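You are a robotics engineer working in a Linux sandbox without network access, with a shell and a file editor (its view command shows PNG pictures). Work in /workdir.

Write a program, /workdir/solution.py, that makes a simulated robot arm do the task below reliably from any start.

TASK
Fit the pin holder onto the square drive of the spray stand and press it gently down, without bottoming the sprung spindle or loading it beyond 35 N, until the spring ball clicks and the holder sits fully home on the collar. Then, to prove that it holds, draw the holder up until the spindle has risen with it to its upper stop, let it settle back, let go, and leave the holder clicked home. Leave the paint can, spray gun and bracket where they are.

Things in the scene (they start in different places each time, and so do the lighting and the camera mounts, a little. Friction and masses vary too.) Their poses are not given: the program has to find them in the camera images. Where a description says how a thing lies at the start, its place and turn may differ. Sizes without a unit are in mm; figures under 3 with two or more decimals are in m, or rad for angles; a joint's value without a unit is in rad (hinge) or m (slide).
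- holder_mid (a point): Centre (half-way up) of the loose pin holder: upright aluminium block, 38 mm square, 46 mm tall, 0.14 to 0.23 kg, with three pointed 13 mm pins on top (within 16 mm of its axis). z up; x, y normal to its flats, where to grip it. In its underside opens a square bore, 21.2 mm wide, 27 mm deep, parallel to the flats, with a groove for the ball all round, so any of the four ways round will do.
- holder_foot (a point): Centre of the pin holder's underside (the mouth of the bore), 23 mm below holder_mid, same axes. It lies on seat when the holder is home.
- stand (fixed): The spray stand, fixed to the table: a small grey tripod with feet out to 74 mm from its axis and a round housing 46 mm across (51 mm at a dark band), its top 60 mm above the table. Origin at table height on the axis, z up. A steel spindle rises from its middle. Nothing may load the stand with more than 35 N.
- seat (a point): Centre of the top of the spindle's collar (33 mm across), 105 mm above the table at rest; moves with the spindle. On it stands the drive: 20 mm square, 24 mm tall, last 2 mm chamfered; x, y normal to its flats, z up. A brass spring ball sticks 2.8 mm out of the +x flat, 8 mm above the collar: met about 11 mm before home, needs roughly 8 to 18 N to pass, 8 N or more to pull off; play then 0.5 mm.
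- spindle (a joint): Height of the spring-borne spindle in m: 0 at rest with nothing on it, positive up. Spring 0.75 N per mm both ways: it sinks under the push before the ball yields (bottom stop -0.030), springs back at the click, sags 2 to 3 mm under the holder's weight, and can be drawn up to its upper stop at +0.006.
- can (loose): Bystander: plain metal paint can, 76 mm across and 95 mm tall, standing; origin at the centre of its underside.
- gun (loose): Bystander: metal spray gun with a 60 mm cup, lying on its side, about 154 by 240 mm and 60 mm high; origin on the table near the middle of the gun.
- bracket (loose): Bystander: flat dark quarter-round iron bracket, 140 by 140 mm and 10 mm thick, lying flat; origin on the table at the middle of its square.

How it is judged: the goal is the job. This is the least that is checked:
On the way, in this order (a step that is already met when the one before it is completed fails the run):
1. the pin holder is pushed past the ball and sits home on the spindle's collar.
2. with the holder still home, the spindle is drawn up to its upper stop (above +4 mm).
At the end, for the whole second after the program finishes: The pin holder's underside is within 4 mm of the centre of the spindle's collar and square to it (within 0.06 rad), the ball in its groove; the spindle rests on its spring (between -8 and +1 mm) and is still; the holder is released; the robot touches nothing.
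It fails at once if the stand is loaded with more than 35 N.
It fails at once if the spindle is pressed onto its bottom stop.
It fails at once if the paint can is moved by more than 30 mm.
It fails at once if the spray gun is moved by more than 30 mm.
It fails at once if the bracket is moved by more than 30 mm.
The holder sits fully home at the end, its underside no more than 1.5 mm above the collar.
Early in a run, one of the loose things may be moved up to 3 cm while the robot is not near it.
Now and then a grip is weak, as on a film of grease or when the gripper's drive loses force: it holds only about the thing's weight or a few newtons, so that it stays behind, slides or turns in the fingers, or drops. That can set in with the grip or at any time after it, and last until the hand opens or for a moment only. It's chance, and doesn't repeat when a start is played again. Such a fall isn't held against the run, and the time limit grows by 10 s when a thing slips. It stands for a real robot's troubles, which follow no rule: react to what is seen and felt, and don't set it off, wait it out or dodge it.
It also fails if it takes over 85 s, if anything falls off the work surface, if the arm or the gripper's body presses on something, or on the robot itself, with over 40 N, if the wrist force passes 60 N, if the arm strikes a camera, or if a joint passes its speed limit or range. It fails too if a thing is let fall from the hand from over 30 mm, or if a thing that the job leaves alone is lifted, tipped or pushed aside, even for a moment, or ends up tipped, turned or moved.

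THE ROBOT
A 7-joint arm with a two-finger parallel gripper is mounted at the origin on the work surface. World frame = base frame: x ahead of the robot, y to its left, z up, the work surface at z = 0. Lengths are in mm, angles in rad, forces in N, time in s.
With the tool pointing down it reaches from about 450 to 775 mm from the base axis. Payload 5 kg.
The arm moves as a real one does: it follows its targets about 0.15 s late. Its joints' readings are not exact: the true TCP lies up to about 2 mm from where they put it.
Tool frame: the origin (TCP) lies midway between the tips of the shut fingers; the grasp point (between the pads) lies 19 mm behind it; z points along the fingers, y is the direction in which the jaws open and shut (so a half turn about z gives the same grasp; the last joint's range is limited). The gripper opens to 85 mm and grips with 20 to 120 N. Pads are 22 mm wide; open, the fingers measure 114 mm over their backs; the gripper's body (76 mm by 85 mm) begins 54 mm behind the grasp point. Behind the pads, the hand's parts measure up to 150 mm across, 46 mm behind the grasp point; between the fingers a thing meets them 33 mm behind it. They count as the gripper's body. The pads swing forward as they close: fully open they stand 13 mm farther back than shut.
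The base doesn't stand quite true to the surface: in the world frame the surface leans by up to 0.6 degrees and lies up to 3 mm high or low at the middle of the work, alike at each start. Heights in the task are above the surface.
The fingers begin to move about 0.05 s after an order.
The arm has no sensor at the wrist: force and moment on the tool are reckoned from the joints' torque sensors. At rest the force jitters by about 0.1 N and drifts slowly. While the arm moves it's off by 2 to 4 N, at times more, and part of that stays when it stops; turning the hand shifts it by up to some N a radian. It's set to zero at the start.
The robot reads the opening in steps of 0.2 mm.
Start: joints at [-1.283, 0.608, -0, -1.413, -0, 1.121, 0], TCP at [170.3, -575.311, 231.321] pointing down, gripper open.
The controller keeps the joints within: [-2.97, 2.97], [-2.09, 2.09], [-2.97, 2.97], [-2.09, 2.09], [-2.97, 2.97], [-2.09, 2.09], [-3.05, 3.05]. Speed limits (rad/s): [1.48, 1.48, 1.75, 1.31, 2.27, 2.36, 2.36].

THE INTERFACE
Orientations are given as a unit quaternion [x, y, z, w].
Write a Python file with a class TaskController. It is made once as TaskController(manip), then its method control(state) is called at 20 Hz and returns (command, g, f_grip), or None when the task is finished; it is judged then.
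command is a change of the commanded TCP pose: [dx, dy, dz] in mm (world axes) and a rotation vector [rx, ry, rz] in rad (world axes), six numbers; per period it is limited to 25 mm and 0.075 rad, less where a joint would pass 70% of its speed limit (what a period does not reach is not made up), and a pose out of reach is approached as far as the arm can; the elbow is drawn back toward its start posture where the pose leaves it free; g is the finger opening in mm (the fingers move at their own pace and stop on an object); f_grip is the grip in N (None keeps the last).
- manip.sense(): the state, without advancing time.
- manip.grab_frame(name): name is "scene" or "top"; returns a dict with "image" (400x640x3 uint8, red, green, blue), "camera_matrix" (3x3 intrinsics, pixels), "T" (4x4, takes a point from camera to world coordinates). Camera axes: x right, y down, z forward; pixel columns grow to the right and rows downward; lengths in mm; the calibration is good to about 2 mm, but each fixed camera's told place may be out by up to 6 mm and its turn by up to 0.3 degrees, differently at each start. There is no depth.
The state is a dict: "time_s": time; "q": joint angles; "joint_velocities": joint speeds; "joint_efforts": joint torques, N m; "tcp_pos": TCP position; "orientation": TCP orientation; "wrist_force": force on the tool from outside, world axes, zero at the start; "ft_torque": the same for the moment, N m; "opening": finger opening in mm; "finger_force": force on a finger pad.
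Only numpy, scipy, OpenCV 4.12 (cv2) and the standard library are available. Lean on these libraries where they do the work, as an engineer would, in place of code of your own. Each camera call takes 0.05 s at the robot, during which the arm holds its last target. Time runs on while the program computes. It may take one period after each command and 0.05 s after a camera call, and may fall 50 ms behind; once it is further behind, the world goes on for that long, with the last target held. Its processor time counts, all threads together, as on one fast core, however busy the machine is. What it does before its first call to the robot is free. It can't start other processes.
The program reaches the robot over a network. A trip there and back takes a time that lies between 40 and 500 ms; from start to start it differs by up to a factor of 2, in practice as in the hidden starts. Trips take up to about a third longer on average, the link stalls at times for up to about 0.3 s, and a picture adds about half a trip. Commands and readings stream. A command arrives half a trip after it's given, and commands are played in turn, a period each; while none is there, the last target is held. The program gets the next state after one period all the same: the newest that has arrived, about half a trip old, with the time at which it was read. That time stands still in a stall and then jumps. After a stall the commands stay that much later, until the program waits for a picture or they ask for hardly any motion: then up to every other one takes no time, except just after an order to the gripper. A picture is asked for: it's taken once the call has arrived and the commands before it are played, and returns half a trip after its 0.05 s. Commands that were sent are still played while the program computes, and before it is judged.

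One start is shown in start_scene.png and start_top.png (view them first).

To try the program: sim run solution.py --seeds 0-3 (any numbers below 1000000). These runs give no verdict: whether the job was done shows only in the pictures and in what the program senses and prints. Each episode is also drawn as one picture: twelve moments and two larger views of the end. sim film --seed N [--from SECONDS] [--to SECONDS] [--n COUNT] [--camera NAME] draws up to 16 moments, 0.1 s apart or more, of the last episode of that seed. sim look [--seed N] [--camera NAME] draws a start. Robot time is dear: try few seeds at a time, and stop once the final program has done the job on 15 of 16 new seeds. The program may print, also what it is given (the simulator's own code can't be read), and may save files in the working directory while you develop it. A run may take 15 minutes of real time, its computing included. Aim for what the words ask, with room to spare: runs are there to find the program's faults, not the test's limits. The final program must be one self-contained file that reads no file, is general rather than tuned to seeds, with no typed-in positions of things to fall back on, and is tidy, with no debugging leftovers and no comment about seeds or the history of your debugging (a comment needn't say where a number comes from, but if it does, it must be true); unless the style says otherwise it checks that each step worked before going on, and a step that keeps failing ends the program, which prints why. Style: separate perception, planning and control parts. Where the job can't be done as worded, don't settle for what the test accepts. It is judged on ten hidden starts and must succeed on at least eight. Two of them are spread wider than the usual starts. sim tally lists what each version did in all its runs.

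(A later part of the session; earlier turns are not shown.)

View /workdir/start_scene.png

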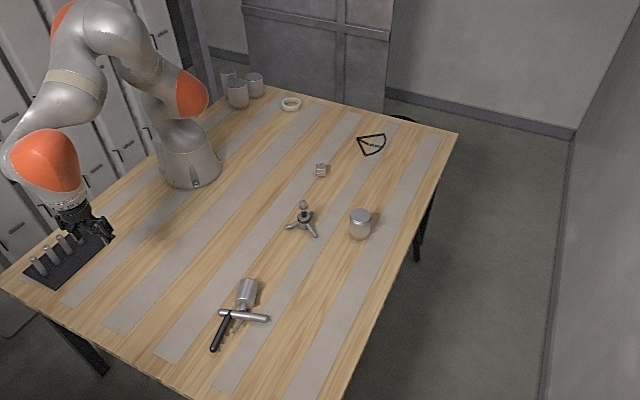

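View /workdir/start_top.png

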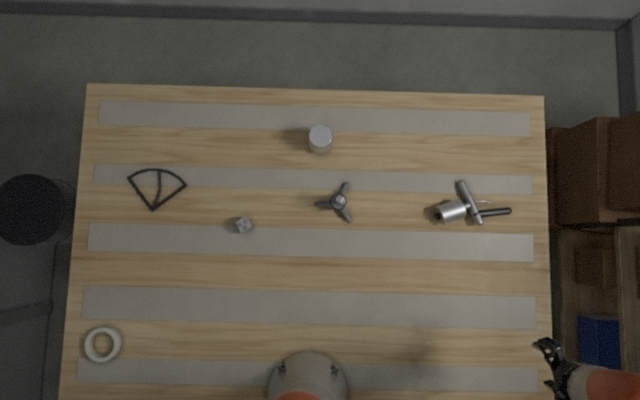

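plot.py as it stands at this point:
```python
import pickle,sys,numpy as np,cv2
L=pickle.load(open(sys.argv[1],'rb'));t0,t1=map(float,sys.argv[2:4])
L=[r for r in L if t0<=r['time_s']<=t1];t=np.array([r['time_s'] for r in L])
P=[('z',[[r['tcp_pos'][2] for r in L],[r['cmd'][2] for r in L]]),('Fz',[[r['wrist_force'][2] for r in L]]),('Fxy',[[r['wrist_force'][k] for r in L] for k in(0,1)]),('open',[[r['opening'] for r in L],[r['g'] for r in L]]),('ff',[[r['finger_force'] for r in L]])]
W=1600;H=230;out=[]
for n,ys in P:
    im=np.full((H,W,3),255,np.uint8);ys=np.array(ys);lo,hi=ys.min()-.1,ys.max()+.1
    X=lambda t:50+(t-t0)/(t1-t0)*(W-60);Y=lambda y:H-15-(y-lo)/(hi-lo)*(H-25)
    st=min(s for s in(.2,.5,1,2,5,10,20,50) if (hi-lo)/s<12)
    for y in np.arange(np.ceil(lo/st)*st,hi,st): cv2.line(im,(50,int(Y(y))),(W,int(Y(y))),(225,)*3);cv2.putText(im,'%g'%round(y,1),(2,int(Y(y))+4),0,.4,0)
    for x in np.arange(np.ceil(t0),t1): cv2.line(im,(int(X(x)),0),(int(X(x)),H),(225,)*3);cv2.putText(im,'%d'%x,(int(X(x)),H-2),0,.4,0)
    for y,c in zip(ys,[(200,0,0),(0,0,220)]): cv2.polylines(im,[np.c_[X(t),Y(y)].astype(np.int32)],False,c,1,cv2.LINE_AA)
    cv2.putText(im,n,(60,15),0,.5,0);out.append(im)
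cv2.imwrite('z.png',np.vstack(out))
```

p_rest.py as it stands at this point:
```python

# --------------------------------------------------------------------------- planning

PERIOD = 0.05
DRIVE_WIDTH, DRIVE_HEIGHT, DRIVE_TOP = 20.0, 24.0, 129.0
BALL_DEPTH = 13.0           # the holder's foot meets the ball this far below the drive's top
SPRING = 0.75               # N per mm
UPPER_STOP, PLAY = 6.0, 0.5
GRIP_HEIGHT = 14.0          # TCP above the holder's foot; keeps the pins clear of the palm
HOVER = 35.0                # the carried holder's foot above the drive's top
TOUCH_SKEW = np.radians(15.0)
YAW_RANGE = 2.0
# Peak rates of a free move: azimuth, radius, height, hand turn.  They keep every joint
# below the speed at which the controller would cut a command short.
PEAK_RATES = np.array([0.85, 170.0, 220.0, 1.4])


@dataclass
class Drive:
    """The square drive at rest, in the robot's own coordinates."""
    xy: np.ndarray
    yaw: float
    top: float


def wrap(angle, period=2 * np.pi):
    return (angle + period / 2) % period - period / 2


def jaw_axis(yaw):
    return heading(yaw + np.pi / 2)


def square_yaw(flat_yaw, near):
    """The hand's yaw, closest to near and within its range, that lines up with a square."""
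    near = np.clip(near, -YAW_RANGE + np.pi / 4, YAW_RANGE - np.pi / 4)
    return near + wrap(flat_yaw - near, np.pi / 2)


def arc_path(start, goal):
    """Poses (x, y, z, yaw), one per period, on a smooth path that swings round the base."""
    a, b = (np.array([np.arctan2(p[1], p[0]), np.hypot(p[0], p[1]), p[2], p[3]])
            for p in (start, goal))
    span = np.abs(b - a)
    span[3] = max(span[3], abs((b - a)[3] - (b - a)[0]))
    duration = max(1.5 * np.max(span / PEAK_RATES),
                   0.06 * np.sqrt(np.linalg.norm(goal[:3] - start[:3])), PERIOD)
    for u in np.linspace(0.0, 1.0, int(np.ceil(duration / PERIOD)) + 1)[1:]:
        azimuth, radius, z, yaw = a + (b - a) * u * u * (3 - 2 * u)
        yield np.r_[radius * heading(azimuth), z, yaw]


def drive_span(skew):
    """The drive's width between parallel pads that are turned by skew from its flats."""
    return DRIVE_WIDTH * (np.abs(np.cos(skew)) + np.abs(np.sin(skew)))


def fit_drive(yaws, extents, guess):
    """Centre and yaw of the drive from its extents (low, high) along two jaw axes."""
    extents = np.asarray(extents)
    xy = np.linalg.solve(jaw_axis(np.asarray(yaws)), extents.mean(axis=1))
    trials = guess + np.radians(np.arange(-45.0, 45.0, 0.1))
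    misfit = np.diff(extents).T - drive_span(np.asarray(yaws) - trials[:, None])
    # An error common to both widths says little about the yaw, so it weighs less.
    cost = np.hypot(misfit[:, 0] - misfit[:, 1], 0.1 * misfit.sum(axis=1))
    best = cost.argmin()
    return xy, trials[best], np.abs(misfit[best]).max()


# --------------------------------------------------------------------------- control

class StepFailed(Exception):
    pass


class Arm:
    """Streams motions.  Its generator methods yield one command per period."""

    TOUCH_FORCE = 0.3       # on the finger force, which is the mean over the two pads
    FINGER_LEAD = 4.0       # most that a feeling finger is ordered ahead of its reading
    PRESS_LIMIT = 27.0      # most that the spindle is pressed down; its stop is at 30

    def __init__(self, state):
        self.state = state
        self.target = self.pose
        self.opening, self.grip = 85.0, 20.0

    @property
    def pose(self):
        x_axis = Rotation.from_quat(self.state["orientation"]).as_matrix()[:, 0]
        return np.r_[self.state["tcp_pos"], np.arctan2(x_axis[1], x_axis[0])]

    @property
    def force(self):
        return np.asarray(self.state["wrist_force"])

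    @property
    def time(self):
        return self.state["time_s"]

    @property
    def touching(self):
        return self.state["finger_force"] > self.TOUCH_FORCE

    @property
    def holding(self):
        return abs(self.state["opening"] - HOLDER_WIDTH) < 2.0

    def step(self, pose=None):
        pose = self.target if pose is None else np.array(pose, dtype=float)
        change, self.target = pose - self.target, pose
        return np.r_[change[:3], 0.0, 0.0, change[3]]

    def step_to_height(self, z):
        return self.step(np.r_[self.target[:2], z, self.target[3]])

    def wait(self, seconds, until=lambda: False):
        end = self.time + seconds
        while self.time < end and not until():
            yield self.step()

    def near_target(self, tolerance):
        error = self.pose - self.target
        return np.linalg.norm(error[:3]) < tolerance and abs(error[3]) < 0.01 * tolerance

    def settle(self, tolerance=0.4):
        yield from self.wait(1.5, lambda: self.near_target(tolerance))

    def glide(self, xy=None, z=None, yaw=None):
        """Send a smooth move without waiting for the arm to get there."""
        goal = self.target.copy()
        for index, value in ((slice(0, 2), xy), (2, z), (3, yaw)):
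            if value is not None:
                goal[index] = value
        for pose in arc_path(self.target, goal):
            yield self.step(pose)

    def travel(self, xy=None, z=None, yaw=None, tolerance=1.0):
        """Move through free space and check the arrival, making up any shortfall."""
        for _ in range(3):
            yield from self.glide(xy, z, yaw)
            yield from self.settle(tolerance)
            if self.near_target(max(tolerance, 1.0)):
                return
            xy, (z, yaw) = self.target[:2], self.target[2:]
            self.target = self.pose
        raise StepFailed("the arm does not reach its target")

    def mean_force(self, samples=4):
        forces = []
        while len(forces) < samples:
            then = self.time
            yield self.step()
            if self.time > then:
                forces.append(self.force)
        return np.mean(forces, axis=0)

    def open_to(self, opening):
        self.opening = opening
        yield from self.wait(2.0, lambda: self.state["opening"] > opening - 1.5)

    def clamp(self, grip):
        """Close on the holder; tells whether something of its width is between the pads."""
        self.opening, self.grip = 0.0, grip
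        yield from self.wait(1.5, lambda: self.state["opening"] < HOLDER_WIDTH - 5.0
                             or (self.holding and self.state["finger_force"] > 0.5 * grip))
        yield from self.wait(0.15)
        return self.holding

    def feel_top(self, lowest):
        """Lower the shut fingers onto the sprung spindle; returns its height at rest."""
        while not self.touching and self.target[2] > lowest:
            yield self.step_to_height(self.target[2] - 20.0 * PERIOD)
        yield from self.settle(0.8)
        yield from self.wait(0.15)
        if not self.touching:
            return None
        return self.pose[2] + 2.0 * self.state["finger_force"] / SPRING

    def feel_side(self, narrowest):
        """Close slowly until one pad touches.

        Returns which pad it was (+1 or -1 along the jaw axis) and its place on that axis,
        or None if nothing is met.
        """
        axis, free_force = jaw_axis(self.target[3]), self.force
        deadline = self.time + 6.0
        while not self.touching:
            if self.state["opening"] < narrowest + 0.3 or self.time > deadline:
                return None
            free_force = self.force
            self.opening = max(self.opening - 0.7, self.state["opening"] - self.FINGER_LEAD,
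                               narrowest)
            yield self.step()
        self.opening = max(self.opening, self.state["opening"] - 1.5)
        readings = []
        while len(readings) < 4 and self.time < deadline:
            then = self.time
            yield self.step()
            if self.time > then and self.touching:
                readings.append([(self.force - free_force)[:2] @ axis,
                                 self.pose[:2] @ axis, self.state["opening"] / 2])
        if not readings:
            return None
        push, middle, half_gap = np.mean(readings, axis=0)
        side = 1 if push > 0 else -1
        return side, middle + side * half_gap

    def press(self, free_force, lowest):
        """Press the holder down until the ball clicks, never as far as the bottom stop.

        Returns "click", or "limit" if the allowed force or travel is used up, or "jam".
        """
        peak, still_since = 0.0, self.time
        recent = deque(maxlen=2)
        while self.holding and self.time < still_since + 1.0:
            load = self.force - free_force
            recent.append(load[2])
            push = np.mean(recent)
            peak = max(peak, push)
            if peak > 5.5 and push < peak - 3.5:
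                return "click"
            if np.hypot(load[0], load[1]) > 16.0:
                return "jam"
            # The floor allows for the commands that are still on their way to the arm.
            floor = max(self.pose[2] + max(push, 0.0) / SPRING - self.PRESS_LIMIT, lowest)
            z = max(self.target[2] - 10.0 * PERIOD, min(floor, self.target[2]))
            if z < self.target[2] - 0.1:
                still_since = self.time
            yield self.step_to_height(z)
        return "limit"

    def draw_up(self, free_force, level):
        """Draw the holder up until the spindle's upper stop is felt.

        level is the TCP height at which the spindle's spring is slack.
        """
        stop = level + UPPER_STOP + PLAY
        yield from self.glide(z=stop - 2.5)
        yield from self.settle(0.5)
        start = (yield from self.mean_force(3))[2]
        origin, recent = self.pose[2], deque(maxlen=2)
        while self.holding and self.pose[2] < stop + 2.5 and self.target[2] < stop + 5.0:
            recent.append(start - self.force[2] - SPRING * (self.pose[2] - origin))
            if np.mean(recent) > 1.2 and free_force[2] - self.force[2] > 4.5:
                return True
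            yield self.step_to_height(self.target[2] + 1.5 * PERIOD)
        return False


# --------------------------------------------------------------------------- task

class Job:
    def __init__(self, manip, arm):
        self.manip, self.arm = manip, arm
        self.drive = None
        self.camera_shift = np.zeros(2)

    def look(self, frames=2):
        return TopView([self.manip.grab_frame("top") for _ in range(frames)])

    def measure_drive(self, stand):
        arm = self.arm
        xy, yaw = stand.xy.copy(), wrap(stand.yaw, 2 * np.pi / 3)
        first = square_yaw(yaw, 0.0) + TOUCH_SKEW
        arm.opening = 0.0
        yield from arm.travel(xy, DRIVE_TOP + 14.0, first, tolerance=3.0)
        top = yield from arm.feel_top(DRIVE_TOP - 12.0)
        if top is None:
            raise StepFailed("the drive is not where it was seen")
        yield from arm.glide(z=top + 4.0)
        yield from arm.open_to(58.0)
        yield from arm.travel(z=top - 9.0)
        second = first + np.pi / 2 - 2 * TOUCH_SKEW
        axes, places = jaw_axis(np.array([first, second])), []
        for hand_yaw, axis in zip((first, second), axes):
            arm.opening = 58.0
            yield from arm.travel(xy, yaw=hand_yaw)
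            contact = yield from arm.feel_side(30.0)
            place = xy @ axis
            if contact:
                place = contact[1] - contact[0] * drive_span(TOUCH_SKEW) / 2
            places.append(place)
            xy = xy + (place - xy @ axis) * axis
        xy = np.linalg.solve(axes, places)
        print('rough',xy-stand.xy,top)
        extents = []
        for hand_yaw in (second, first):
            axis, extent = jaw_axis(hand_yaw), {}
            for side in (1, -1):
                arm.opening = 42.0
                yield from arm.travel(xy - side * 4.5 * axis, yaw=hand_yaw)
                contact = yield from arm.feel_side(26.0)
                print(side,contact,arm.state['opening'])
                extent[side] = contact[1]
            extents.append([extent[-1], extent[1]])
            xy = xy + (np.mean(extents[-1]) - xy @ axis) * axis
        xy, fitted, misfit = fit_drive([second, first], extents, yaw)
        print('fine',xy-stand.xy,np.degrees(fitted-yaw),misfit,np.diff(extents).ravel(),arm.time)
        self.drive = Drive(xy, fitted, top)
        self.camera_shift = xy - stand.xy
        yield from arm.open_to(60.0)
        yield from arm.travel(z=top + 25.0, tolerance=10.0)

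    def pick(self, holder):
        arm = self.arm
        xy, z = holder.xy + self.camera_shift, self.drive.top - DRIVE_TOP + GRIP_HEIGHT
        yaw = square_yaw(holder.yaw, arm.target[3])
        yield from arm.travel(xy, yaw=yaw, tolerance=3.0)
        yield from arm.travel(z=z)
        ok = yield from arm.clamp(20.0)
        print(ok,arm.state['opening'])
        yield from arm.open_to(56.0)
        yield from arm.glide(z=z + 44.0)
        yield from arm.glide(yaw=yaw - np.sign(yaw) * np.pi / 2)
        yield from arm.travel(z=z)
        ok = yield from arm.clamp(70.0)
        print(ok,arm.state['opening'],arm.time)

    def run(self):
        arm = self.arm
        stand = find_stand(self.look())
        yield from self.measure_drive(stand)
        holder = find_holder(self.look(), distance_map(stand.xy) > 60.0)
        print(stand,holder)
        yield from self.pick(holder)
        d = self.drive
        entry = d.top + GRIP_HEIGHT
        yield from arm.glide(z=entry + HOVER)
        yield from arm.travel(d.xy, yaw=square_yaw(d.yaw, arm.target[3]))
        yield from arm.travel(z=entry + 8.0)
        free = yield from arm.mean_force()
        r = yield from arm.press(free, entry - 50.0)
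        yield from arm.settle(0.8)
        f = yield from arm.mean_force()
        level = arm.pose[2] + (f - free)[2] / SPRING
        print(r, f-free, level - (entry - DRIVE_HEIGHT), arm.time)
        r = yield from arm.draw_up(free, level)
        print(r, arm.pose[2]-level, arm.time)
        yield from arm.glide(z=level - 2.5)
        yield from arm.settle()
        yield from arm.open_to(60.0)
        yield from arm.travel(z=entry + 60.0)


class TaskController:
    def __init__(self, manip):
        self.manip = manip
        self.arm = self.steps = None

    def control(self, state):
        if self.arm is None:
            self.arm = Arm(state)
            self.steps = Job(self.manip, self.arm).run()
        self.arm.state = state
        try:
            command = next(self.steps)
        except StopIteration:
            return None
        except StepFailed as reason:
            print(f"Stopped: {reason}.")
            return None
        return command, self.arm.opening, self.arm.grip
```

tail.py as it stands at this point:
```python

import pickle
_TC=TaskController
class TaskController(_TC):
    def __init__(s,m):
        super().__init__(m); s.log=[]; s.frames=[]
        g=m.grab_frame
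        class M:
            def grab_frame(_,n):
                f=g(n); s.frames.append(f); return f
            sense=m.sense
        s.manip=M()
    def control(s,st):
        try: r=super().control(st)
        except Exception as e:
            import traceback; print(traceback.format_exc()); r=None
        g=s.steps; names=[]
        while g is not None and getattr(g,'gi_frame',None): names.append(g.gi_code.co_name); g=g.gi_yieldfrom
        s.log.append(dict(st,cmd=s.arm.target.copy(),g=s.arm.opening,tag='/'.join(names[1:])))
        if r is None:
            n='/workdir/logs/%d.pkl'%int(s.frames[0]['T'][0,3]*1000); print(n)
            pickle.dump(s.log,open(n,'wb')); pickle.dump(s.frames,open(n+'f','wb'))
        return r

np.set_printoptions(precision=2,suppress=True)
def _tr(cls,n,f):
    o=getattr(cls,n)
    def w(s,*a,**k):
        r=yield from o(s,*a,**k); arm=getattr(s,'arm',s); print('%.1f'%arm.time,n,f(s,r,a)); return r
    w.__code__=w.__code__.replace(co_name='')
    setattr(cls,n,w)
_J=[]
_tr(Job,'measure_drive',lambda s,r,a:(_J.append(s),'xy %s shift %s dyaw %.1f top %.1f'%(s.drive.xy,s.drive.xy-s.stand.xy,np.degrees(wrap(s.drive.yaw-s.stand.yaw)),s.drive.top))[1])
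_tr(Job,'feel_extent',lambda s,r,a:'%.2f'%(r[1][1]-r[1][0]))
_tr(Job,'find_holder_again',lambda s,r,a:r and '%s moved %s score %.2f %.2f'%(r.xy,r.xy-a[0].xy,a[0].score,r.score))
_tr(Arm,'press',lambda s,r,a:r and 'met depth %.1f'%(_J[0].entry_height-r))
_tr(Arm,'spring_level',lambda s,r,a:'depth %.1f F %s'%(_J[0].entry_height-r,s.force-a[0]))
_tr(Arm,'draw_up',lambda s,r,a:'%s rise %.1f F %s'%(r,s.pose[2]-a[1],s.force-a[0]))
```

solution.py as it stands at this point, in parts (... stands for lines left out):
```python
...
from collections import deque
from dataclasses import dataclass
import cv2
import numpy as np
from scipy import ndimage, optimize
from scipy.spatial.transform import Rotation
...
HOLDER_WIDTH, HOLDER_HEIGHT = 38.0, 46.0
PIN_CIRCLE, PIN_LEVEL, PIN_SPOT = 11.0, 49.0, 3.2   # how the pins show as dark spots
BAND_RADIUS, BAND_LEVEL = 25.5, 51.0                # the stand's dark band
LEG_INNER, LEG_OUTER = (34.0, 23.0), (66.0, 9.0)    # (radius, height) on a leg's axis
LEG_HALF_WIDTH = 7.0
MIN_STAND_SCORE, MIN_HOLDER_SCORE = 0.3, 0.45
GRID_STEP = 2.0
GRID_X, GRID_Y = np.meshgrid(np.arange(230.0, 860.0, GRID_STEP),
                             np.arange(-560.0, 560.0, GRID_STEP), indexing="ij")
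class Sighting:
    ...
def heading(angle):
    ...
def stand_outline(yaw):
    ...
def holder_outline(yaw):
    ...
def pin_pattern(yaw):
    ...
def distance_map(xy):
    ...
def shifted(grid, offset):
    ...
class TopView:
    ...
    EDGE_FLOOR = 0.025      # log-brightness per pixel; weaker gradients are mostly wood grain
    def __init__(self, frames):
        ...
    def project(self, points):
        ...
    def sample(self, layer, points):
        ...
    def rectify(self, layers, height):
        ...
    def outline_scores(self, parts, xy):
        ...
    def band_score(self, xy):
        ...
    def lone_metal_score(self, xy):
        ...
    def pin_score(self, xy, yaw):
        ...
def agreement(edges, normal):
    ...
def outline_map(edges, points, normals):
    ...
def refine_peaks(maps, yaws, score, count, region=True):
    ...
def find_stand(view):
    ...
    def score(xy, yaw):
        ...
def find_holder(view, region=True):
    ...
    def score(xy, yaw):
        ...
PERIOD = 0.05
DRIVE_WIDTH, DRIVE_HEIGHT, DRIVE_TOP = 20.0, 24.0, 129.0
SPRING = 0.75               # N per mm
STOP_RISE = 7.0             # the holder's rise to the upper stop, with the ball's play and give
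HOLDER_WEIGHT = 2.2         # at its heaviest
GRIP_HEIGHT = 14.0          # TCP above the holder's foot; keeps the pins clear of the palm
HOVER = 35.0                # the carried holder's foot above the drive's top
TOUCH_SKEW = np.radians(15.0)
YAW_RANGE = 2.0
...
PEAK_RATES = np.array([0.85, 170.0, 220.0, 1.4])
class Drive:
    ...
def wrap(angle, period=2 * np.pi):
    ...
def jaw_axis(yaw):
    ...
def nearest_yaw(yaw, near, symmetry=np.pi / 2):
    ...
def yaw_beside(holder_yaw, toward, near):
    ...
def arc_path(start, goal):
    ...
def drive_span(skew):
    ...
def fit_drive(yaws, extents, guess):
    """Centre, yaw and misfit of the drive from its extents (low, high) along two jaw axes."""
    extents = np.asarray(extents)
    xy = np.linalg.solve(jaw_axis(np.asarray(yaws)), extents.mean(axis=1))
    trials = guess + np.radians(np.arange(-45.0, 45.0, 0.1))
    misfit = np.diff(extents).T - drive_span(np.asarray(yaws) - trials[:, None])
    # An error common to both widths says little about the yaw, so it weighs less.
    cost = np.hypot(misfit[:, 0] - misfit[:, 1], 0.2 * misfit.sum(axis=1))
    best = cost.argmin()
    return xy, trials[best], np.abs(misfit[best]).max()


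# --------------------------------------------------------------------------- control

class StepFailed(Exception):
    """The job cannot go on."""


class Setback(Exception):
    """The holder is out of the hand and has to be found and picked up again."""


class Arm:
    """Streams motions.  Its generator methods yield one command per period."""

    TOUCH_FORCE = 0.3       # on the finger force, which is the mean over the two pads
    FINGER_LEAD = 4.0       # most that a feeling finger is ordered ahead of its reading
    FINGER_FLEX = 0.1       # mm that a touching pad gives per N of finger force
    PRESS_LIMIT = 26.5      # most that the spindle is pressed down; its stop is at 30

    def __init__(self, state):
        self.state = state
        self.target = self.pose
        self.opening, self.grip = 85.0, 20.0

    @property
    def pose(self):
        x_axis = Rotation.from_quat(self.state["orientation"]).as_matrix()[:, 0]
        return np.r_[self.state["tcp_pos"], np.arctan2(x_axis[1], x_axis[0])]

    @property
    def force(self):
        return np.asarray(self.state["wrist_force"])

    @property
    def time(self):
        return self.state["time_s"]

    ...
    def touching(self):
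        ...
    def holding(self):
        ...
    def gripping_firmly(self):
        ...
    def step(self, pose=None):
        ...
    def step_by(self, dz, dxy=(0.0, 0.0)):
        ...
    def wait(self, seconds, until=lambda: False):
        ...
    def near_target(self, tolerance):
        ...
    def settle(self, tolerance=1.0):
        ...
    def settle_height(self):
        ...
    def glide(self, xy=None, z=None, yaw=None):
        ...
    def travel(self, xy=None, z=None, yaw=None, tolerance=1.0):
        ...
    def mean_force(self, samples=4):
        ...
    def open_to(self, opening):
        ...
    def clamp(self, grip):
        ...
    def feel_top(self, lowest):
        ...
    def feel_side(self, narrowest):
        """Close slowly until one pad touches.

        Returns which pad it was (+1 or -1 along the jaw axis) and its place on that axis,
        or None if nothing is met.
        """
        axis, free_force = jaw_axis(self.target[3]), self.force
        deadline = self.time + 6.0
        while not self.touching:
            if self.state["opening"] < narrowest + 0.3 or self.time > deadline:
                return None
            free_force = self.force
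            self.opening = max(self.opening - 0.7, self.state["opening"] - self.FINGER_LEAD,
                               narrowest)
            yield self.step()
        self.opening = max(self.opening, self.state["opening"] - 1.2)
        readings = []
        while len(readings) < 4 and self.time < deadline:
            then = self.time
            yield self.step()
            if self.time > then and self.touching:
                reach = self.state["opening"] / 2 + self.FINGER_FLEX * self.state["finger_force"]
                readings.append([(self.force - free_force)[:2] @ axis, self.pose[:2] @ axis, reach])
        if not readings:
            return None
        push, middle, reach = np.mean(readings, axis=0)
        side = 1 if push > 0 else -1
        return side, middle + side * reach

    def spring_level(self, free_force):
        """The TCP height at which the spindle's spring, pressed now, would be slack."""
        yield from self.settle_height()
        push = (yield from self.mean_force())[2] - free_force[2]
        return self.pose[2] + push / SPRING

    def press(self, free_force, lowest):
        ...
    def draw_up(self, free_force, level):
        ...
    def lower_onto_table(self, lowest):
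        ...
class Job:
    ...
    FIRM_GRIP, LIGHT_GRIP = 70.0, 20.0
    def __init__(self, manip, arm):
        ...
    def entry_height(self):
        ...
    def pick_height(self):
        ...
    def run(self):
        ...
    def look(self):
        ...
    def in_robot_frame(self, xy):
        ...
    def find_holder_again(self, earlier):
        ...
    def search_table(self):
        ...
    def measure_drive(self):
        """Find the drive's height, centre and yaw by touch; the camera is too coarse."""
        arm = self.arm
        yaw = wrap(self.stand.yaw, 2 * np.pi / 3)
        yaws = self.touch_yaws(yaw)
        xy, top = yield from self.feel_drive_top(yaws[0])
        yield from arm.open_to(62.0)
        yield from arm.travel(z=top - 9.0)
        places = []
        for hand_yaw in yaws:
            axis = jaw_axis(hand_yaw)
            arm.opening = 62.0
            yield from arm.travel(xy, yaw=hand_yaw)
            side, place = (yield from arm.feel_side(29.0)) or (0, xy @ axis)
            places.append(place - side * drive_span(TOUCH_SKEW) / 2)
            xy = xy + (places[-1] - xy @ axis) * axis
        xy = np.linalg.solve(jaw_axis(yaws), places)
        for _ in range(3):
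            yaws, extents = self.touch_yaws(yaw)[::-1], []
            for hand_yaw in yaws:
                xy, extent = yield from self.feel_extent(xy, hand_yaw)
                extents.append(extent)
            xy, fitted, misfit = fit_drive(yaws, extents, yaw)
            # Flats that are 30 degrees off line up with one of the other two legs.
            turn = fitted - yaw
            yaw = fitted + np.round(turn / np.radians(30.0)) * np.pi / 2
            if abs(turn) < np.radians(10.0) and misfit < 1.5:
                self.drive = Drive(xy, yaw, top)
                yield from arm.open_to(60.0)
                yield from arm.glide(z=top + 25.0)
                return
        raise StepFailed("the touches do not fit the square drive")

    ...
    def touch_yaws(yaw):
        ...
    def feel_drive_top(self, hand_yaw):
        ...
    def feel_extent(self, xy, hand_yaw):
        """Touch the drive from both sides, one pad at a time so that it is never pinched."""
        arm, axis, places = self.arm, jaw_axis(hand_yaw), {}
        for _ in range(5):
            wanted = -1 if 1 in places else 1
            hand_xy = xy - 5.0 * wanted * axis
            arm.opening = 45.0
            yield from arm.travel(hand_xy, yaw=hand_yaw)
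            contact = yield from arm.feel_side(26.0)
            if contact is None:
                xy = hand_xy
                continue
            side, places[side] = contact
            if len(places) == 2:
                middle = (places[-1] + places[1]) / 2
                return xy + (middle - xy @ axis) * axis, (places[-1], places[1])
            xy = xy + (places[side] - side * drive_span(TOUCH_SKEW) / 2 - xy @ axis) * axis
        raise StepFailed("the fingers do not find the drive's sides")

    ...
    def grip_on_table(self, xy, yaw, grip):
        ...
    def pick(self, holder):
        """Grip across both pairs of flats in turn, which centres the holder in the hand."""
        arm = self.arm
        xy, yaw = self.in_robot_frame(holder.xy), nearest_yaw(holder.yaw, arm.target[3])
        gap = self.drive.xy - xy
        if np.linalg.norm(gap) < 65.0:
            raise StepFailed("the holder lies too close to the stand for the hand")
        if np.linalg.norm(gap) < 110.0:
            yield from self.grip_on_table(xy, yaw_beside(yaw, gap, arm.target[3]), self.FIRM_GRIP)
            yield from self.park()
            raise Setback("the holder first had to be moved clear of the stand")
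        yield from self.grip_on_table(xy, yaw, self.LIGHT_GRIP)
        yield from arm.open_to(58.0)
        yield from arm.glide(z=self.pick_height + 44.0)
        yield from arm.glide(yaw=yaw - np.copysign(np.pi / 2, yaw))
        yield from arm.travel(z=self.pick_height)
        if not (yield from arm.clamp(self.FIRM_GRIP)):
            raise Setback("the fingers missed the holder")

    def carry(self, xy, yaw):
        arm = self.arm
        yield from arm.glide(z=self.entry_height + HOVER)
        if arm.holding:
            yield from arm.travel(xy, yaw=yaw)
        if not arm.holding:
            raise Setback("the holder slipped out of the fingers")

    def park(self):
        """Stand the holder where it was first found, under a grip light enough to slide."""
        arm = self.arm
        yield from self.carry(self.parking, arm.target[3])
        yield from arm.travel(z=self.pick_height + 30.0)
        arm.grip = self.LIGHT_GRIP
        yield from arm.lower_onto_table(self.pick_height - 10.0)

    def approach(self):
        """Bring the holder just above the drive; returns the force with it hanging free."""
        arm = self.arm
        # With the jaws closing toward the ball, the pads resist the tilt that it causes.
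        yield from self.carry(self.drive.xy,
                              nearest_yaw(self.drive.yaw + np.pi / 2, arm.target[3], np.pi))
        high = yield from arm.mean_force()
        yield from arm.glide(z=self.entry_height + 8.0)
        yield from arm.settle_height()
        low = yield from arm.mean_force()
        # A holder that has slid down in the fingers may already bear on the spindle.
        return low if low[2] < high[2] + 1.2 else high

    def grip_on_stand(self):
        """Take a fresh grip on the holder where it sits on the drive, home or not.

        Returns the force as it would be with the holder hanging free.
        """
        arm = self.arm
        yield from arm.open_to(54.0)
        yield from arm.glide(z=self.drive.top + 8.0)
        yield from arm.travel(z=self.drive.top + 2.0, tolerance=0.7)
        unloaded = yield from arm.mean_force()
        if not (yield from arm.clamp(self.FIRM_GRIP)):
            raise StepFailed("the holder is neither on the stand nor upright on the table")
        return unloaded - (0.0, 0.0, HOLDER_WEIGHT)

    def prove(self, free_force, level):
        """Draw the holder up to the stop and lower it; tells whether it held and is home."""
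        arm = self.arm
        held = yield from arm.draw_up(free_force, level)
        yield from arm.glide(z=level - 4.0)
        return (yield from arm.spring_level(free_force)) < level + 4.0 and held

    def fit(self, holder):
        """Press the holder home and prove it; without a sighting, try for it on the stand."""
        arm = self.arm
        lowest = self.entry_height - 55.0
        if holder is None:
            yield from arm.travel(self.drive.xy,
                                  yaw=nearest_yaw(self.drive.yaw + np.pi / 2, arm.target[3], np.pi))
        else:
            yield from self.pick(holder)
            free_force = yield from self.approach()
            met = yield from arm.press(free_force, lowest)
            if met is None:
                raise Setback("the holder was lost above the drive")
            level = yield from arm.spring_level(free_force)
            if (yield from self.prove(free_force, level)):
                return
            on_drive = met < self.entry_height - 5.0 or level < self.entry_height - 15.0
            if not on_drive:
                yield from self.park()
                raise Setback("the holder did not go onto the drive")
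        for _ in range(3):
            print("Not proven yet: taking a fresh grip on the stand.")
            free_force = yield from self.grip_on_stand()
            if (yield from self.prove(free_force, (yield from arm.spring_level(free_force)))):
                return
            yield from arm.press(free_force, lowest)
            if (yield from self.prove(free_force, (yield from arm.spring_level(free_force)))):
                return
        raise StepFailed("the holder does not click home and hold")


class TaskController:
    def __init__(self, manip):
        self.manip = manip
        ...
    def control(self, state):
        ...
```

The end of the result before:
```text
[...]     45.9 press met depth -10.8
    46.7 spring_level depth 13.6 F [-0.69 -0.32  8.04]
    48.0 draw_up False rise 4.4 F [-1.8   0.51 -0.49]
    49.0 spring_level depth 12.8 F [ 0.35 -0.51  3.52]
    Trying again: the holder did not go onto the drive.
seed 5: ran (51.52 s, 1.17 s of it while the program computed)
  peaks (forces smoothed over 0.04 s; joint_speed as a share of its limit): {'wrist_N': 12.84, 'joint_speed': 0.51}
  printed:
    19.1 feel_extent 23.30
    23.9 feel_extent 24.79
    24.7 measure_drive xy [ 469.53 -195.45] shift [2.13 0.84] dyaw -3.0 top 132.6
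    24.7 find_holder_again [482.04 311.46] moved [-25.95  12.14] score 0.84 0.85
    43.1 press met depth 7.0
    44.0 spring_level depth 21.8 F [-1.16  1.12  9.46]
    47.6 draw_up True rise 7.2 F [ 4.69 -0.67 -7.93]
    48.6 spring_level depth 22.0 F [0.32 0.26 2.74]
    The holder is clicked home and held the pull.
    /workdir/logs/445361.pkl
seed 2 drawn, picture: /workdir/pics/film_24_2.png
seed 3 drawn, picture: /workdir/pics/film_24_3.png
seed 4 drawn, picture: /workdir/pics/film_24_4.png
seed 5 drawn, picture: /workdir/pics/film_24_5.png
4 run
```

```bash
cd /workdir; sim film --seed 4 --from 37 --to 55.8 --n 16; sim run --help >/dev/null; ls logs
```

```text
picture: /workdir/pics/part_0_4.png
433665.pkl
433665.pklf
444981.pkl
444981.pklf
445361.pkl
445361.pklf
459052.pkl
459052.pklf
```

View /workdir/pics/part_0_4.png

```bash
cd /workdir; python3 plot.py logs/445361.pkl 35 50
```

View /workdir/z.png

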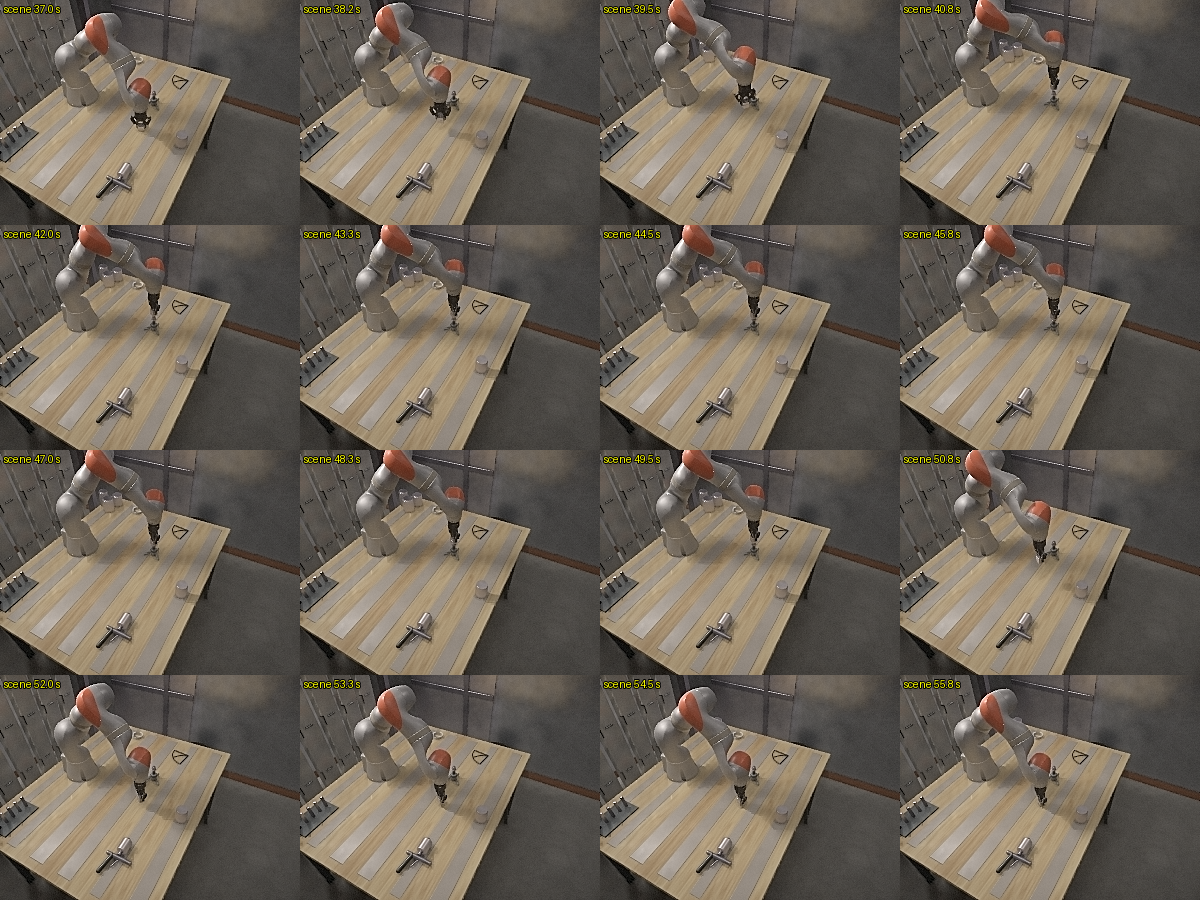

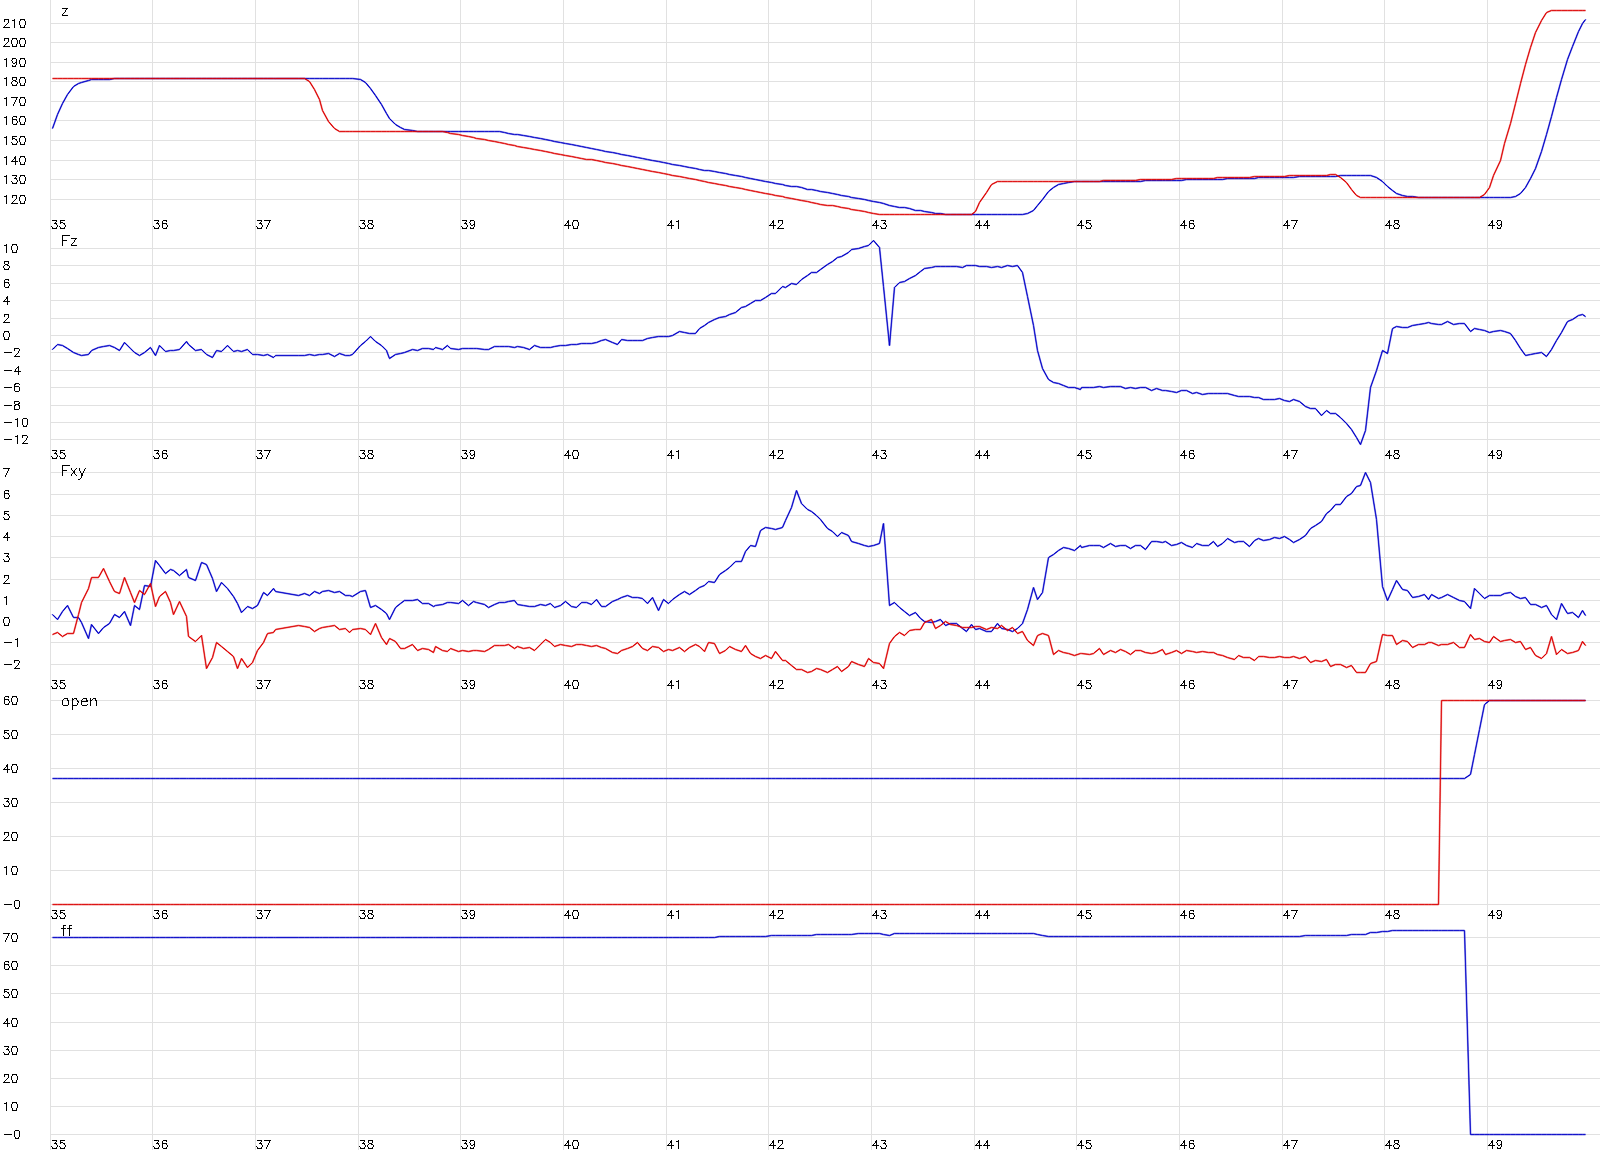

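```bash
cd /workdir; python3 - <<'E'
s=open('p_ctl.py').read()
def rep(a,b):
    global s
    assert s.count(a)==1,a
    s=s.replace(a,b)
def between(a,b,new):
    global s
    i=s.index(a);j=s.index(b,i);s=s[:i]+new+s[j:]
rep("FINGER_LEAD = 4.0","FINGER_LEAD = 5.0"); rep("self.opening - 0.7,","self.opening - 0.8,")
rep("PRESS_LIMIT = 26.5","PRESS_LIMIT = 27.5")
rep('''        self.opening, self.grip = 85.0, 20.0
''','''        self.opening, self.grip = 85.0, 20.0
        self.free_force = np.zeros(3)       # the wrist force with the holder hanging free
''')
rep('''    @property
    def time(self):''','''    @property
    def load(self):
        """The force on the held holder from what it touches."""
        return self.force - self.free_force

    @property
    def time(self):''')
between("    def spring_level","\n\n# ------",'''    def spring_level(self):
        """The TCP height at which the spindle's spring, pressed now, would be slack."""
        yield from self.settle_height()
        push = (yield from self.mean_force())[2] - self.free_force[2]
        return self.pose[2] + push / SPRING

    def press(self, lowest):
        """Press the holder down until the ball clicks, never as far as the bottom stop.

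        The spring's slack level stays put while the spindle sinks and falls at the click.
        Returns the level at which the holder first met the spindle, or None.
        """
        loads, met, peak, last_progress = deque(maxlen=2), None, 0.0, self.time
        while self.holding and self.time < last_progress + 1.0:
            loads.append(self.load)
            *sideways, push = np.mean(loads, axis=0)
            level, side_load = self.pose[2] + push / SPRING, np.hypot(*sideways)
            peak = max(peak, push)
            if push > 1.5:
                met = level if met is None else max(met, level)
            elif met is None:
                self.free_force[2] += np.clip(push, -0.05, 0.05)    # follow the sensing's drift
            if side_load > 18.0 or (peak > 5.5 and level < met - 6.5):
                break
            # Bounding the target, not the reading, covers the commands still on their way.
            floor = max((self.pose[2] if met is None else met) - self.PRESS_LIMIT, lowest)
            descent = np.clip(self.target[2] - floor, 0.0, 10.0 * PERIOD)
            if descent > 0.1:
                last_progress = self.time
            give = 0.006 * max(1.0 - 5.0 / max(side_load, 1.0), 0.0)
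            yield self.step_by(-descent, give * np.array(sideways))
        return met

    def draw_up(self, level):
        """Draw the holder up from the spring's slack level; tells if the stop is felt."""
        stop = level + STOP_RISE
        yield from self.glide(z=stop - 2.5)
        yield from self.settle_height()
        start = (yield from self.mean_force(3))[2]
        origin, excess, deadline = self.pose[2], deque([0.0], maxlen=2), self.time + 8.0
        while self.holding and self.pose[2] < stop + 3.0 and self.time < deadline:
            pull = -self.load[2]
            excess.append(start - self.force[2] - SPRING * (self.pose[2] - origin))
            if pull > 9.0 or (pull > 4.0 and np.mean(excess) > 1.0):
                return True
            if pull < 1.5:
                break
            yield self.step_by(np.clip(self.pose[2] + 0.7 - self.target[2], 0.0, 1.1 * PERIOD))
        return False

    def is_caught(self):
        """Nudge the holder both ways along the jaws: a drive inside its bore resists."""
        middle, axis, forces = self.target[:2], jaw_axis(self.target[3]), []
        opening, spread = self.state["opening"], 0.0
        for side in (-1, 1):
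            yield from self.glide(middle + 2.0 * side * axis)
            yield from self.wait(0.7)
            forces.append((yield from self.mean_force(2))[:2] @ axis)
            spread = max(spread, self.state["opening"] - opening)
        yield from self.glide(middle)
        return forces[0] - forces[1] > 9.0 or spread > 1.0

    def lower_onto_table(self, lowest):
        """Creep down until the table takes the holder; the short lead bounds the force."""
        free_force, deadline = (yield from self.mean_force(3)), self.time + 6.0
        while (self.holding and self.force[2] < free_force[2] + 3.0
               and self.target[2] > lowest and self.time < deadline):
            yield self.step_by(-np.clip(self.target[2] - self.pose[2] + 0.9, 0.0, 2.5 * PERIOD))
''')
between("    def park(self)","    def approach",'''    def park(self, height):
        """Stand the holder where it was first found; it lands at about this TCP height."""
        arm = self.arm
        yield from self.carry(self.parking, arm.target[3])
        yield from arm.travel(z=height + 5.0)
        yield from arm.lower_onto_table(height - 5.0)

    def fitting_yaw(self):
        """With the jaws closing toward the ball, the pads resist the tilt that it causes."""
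        return nearest_yaw(self.drive.yaw + np.pi / 2, self.arm.target[3], np.pi)

''')
rep("yield from self.park()\n            raise Setback(\"the holder first","yield from self.park(self.pick_height)\n            raise Setback(\"the holder first")
between("    def approach","\n\nclass TaskController",'''    def approach(self):
        """Bring the holder just above the drive and note the force with it hanging free."""
        arm = self.arm
        yield from self.carry(self.drive.xy, self.fitting_yaw())
        high = yield from arm.mean_force()
        yield from arm.glide(z=self.entry_height + 6.0)
        yield from arm.settle_height()
        low = yield from arm.mean_force()
        # A holder that has slid down in the fingers may already bear on the spindle.
        arm.free_force = low if low[2] < high[2] + 1.2 else high

    def grip_on_stand(self):
        """Take a fresh grip on the holder where it sits on the drive, home or not."""
        arm = self.arm
        yield from arm.open_to(54.0)
        yield from arm.glide(z=self.drive.top + 8.0)
        yield from arm.travel(z=self.drive.top + 2.0, tolerance=0.7)
        arm.free_force = (yield from arm.mean_force()) - (0.0, 0.0, HOLDER_WEIGHT)
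        if not (yield from arm.clamp(self.FIRM_GRIP)):
            raise StepFailed("the holder is neither on the stand nor upright on the table")

    def prove(self):
        """Draw the holder up to the stop and let it settle back.

        Returns whether it held and is still home, and the spring's slack level.
        """
        arm = self.arm
        level = yield from arm.spring_level()
        held = yield from arm.draw_up(level)
        yield from arm.glide(z=level - 4.0)
        settled = yield from arm.spring_level()
        return held and settled < level + 4.0, settled

    def fit(self, holder):
        """Press the holder home and prove it; without a sighting, try for it on the stand."""
        arm = self.arm
        lowest = self.entry_height - 55.0
        if holder is None:
            yield from arm.travel(self.drive.xy, yaw=self.fitting_yaw())
        else:
            yield from self.pick(holder)
            yield from self.approach()
            met = yield from arm.press(lowest)
            if met is None:
                raise Setback("the holder was lost above the drive")
            proven, level = yield from self.prove()
            if proven:
                return
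            deep = met < self.entry_height - 7.0 or level < self.entry_height - 15.0
            if not (deep or (yield from arm.is_caught())):
                yield from self.park(level - DRIVE_TOP)
                raise Setback("the holder did not go onto the drive")
        for _ in range(3):
            print("Not proven yet: taking a fresh grip on the stand.")
            yield from self.grip_on_stand()
            proven, _ = yield from self.prove()
            if not proven:
                yield from arm.press(lowest)
                proven, _ = yield from self.prove()
            if proven:
                return
        raise StepFailed("the holder does not click home and hold")
''')
s=s.replace("open_to(62.0)","open_to(58.0)").replace("arm.opening = 62.0","arm.opening = 58.0").replace("arm.opening = 45.0","arm.opening = 44.0")
open('p_ctl.py','w').write(s)
t=open('tail.py').read()
t=t.replace("s.force-a[0]","s.load").replace("s.pose[2]-a[1]","s.pose[2]-a[0]")
t=t.replace("""        if r is None:
            n='/workdir/logs/%d.pkl'%int(s.frames[0]['T'][0,3]*1000); print(n)
            pickle.dump(s.log,open(n,'wb')); pickle.dump(s.frames,open(n+'f','wb'))""","""        n='/workdir/logs/%d.pkl'%int(s.frames[0]['T'][0,3]*1000)
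        if len(s.log)==1: print(n)
        if r is None or len(s.log)%40==0: pickle.dump(s.log,open(n,'wb'))
        if r is None: pickle.dump(s.frames,open(n+'f','wb'))""")
t+="_tr(Arm,'is_caught',lambda s,r,a:r)\n"
t=t.replace("_tr(Job,'feel_extent'","#")
open('tail.py','w').write(t)
E
cat p_head.py p_perc.py p_plan.py p_ctl.py > solution.py; cat solution.py tail.py > dev.py; sim run dev.py --seeds 4,6,7,8 || sim run dev.py --seeds 6-9
```

```text
seed 4: ran (54.59 s, 0.93 s of it while the program computed)
  peaks (forces smoothed over 0.04 s; joint_speed as a share of its limit): {'wrist_N': 15.61, 'joint_speed': 0.53}
  printed:
    /workdir/logs/436221.pkl
    26.2 measure_drive xy [527.22 172.13] shift [ 2.4  -3.11] dyaw 1.0 top 131.2
    26.2 find_holder_again [560.8  -76.22] moved [17.91 -8.95] score 0.83 0.85
    44.3 press met depth 13.2
    45.1 spring_level depth 25.0 F [-0.34 -1.01  7.76]
    50.6 draw_up True rise 8.8 F [ 4.57 -3.23 -8.73]
    51.7 spring_level depth 25.2 F [ 0.86 -1.07  2.85]
    The holder is clicked home and held the pull.
seed 6: ran (52.53 s, 0.97 s of it while the program computed)
  peaks (forces smoothed over 0.04 s; joint_speed as a share of its limit): {'wrist_N': 17.36, 'joint_speed': 0.52}
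  printed:
    /workdir/logs/472251.pkl
    24.6 measure_drive xy [450.23 130.39] shift [3.59 0.8 ] dyaw -1.2 top 131.7
    24.6 find_holder_again [ 630.24 -244.66] moved [23.21 -2.52] score 0.84 0.83
    43.3 press met depth 12.7
    44.1 spring_level depth 23.9 F [-0.23  0.06  7.43]
    48.4 draw_up True rise 7.5 F [ 4.69 -0.02 -7.45]
    49.5 spring_level depth 24.8 F [0.71 0.77 2.2 ]
    The holder is clicked home and held the pull.
seed 7: ran (49.75 s, 0.77 s of it while the program computed)
  peaks (forces smoothed over 0.04 s; joint_speed as a share of its limit): {'wrist_N': 18.44, 'joint_speed': 0.52}
  printed:
    /workdir/logs/432637.pkl
    24.2 measure_drive xy [ 506.77 -117.18] shift [-0.63  0.61] dyaw 1.4 top 132.2
    24.2 find_holder_again [526.71 307.42] moved [-13.92  -7.39] score 0.83 0.83
    40.6 press met depth 11.2
    41.3 spring_level depth 22.5 F [0.04 0.12 6.92]
    45.9 draw_up True rise 8.1 F [ 3.94 -1.62 -9.12]
    46.9 spring_level depth 24.7 F [-0.04 -0.59  1.4 ]
    The holder is clicked home and held the pull.
seed 8: ran (62.71 s, 0.75 s of it while the program computed)
  peaks (forces smoothed over 0.04 s; joint_speed as a share of its limit): {'wrist_N': 17.08, 'joint_speed': 0.54}
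  printed:
    /workdir/logs/464954.pkl
    27.5 measure_drive xy [495.78 254.48] shift [1.91 2.8 ] dyaw -0.6 top 131.3
    27.5 find_holder_again [ 569.77 -205.96] moved [14.95  4.14] score 0.78 0.70
    45.4 press met depth 13.3
    46.2 spring_level depth 22.9 F [0.5  0.01 8.14]
    47.3 draw_up False rise 4.5 F [ 0.28  0.48 -1.2 ]
    48.3 spring_level depth 21.7 F [2.27 1.82 3.76]
    Not proven yet: taking a fresh grip on the stand.
    50.7 spring_level depth 6.5 F [-3.06 -1.52  4.08]
    51.6 draw_up False rise 4.3 F [-2.07 -1.42 -1.06]
    52.6 spring_level depth 5.7 F [-2.37 -1.55  3.84]
    54.3 press met depth 5.0
    55.0 spring_level depth 15.5 F [-3.37 -3.03  9.32]
    58.6 draw_up True rise 6.5 F [-0.61 -2.17 -6.78]
    59.7 spring_level depth 15.6 F [-2.08 -2.51  3.03]
    The holder is clicked home and held the pull.
seed 4 drawn, picture: /workdir/pics/film_28_4.png
seed 6 drawn, picture: /workdir/pics/film_28_6.png
seed 7 drawn, picture: /workdir/pics/film_28_7.png
seed 8 drawn, picture: /workdir/pics/film_28_8.png
4 run
```

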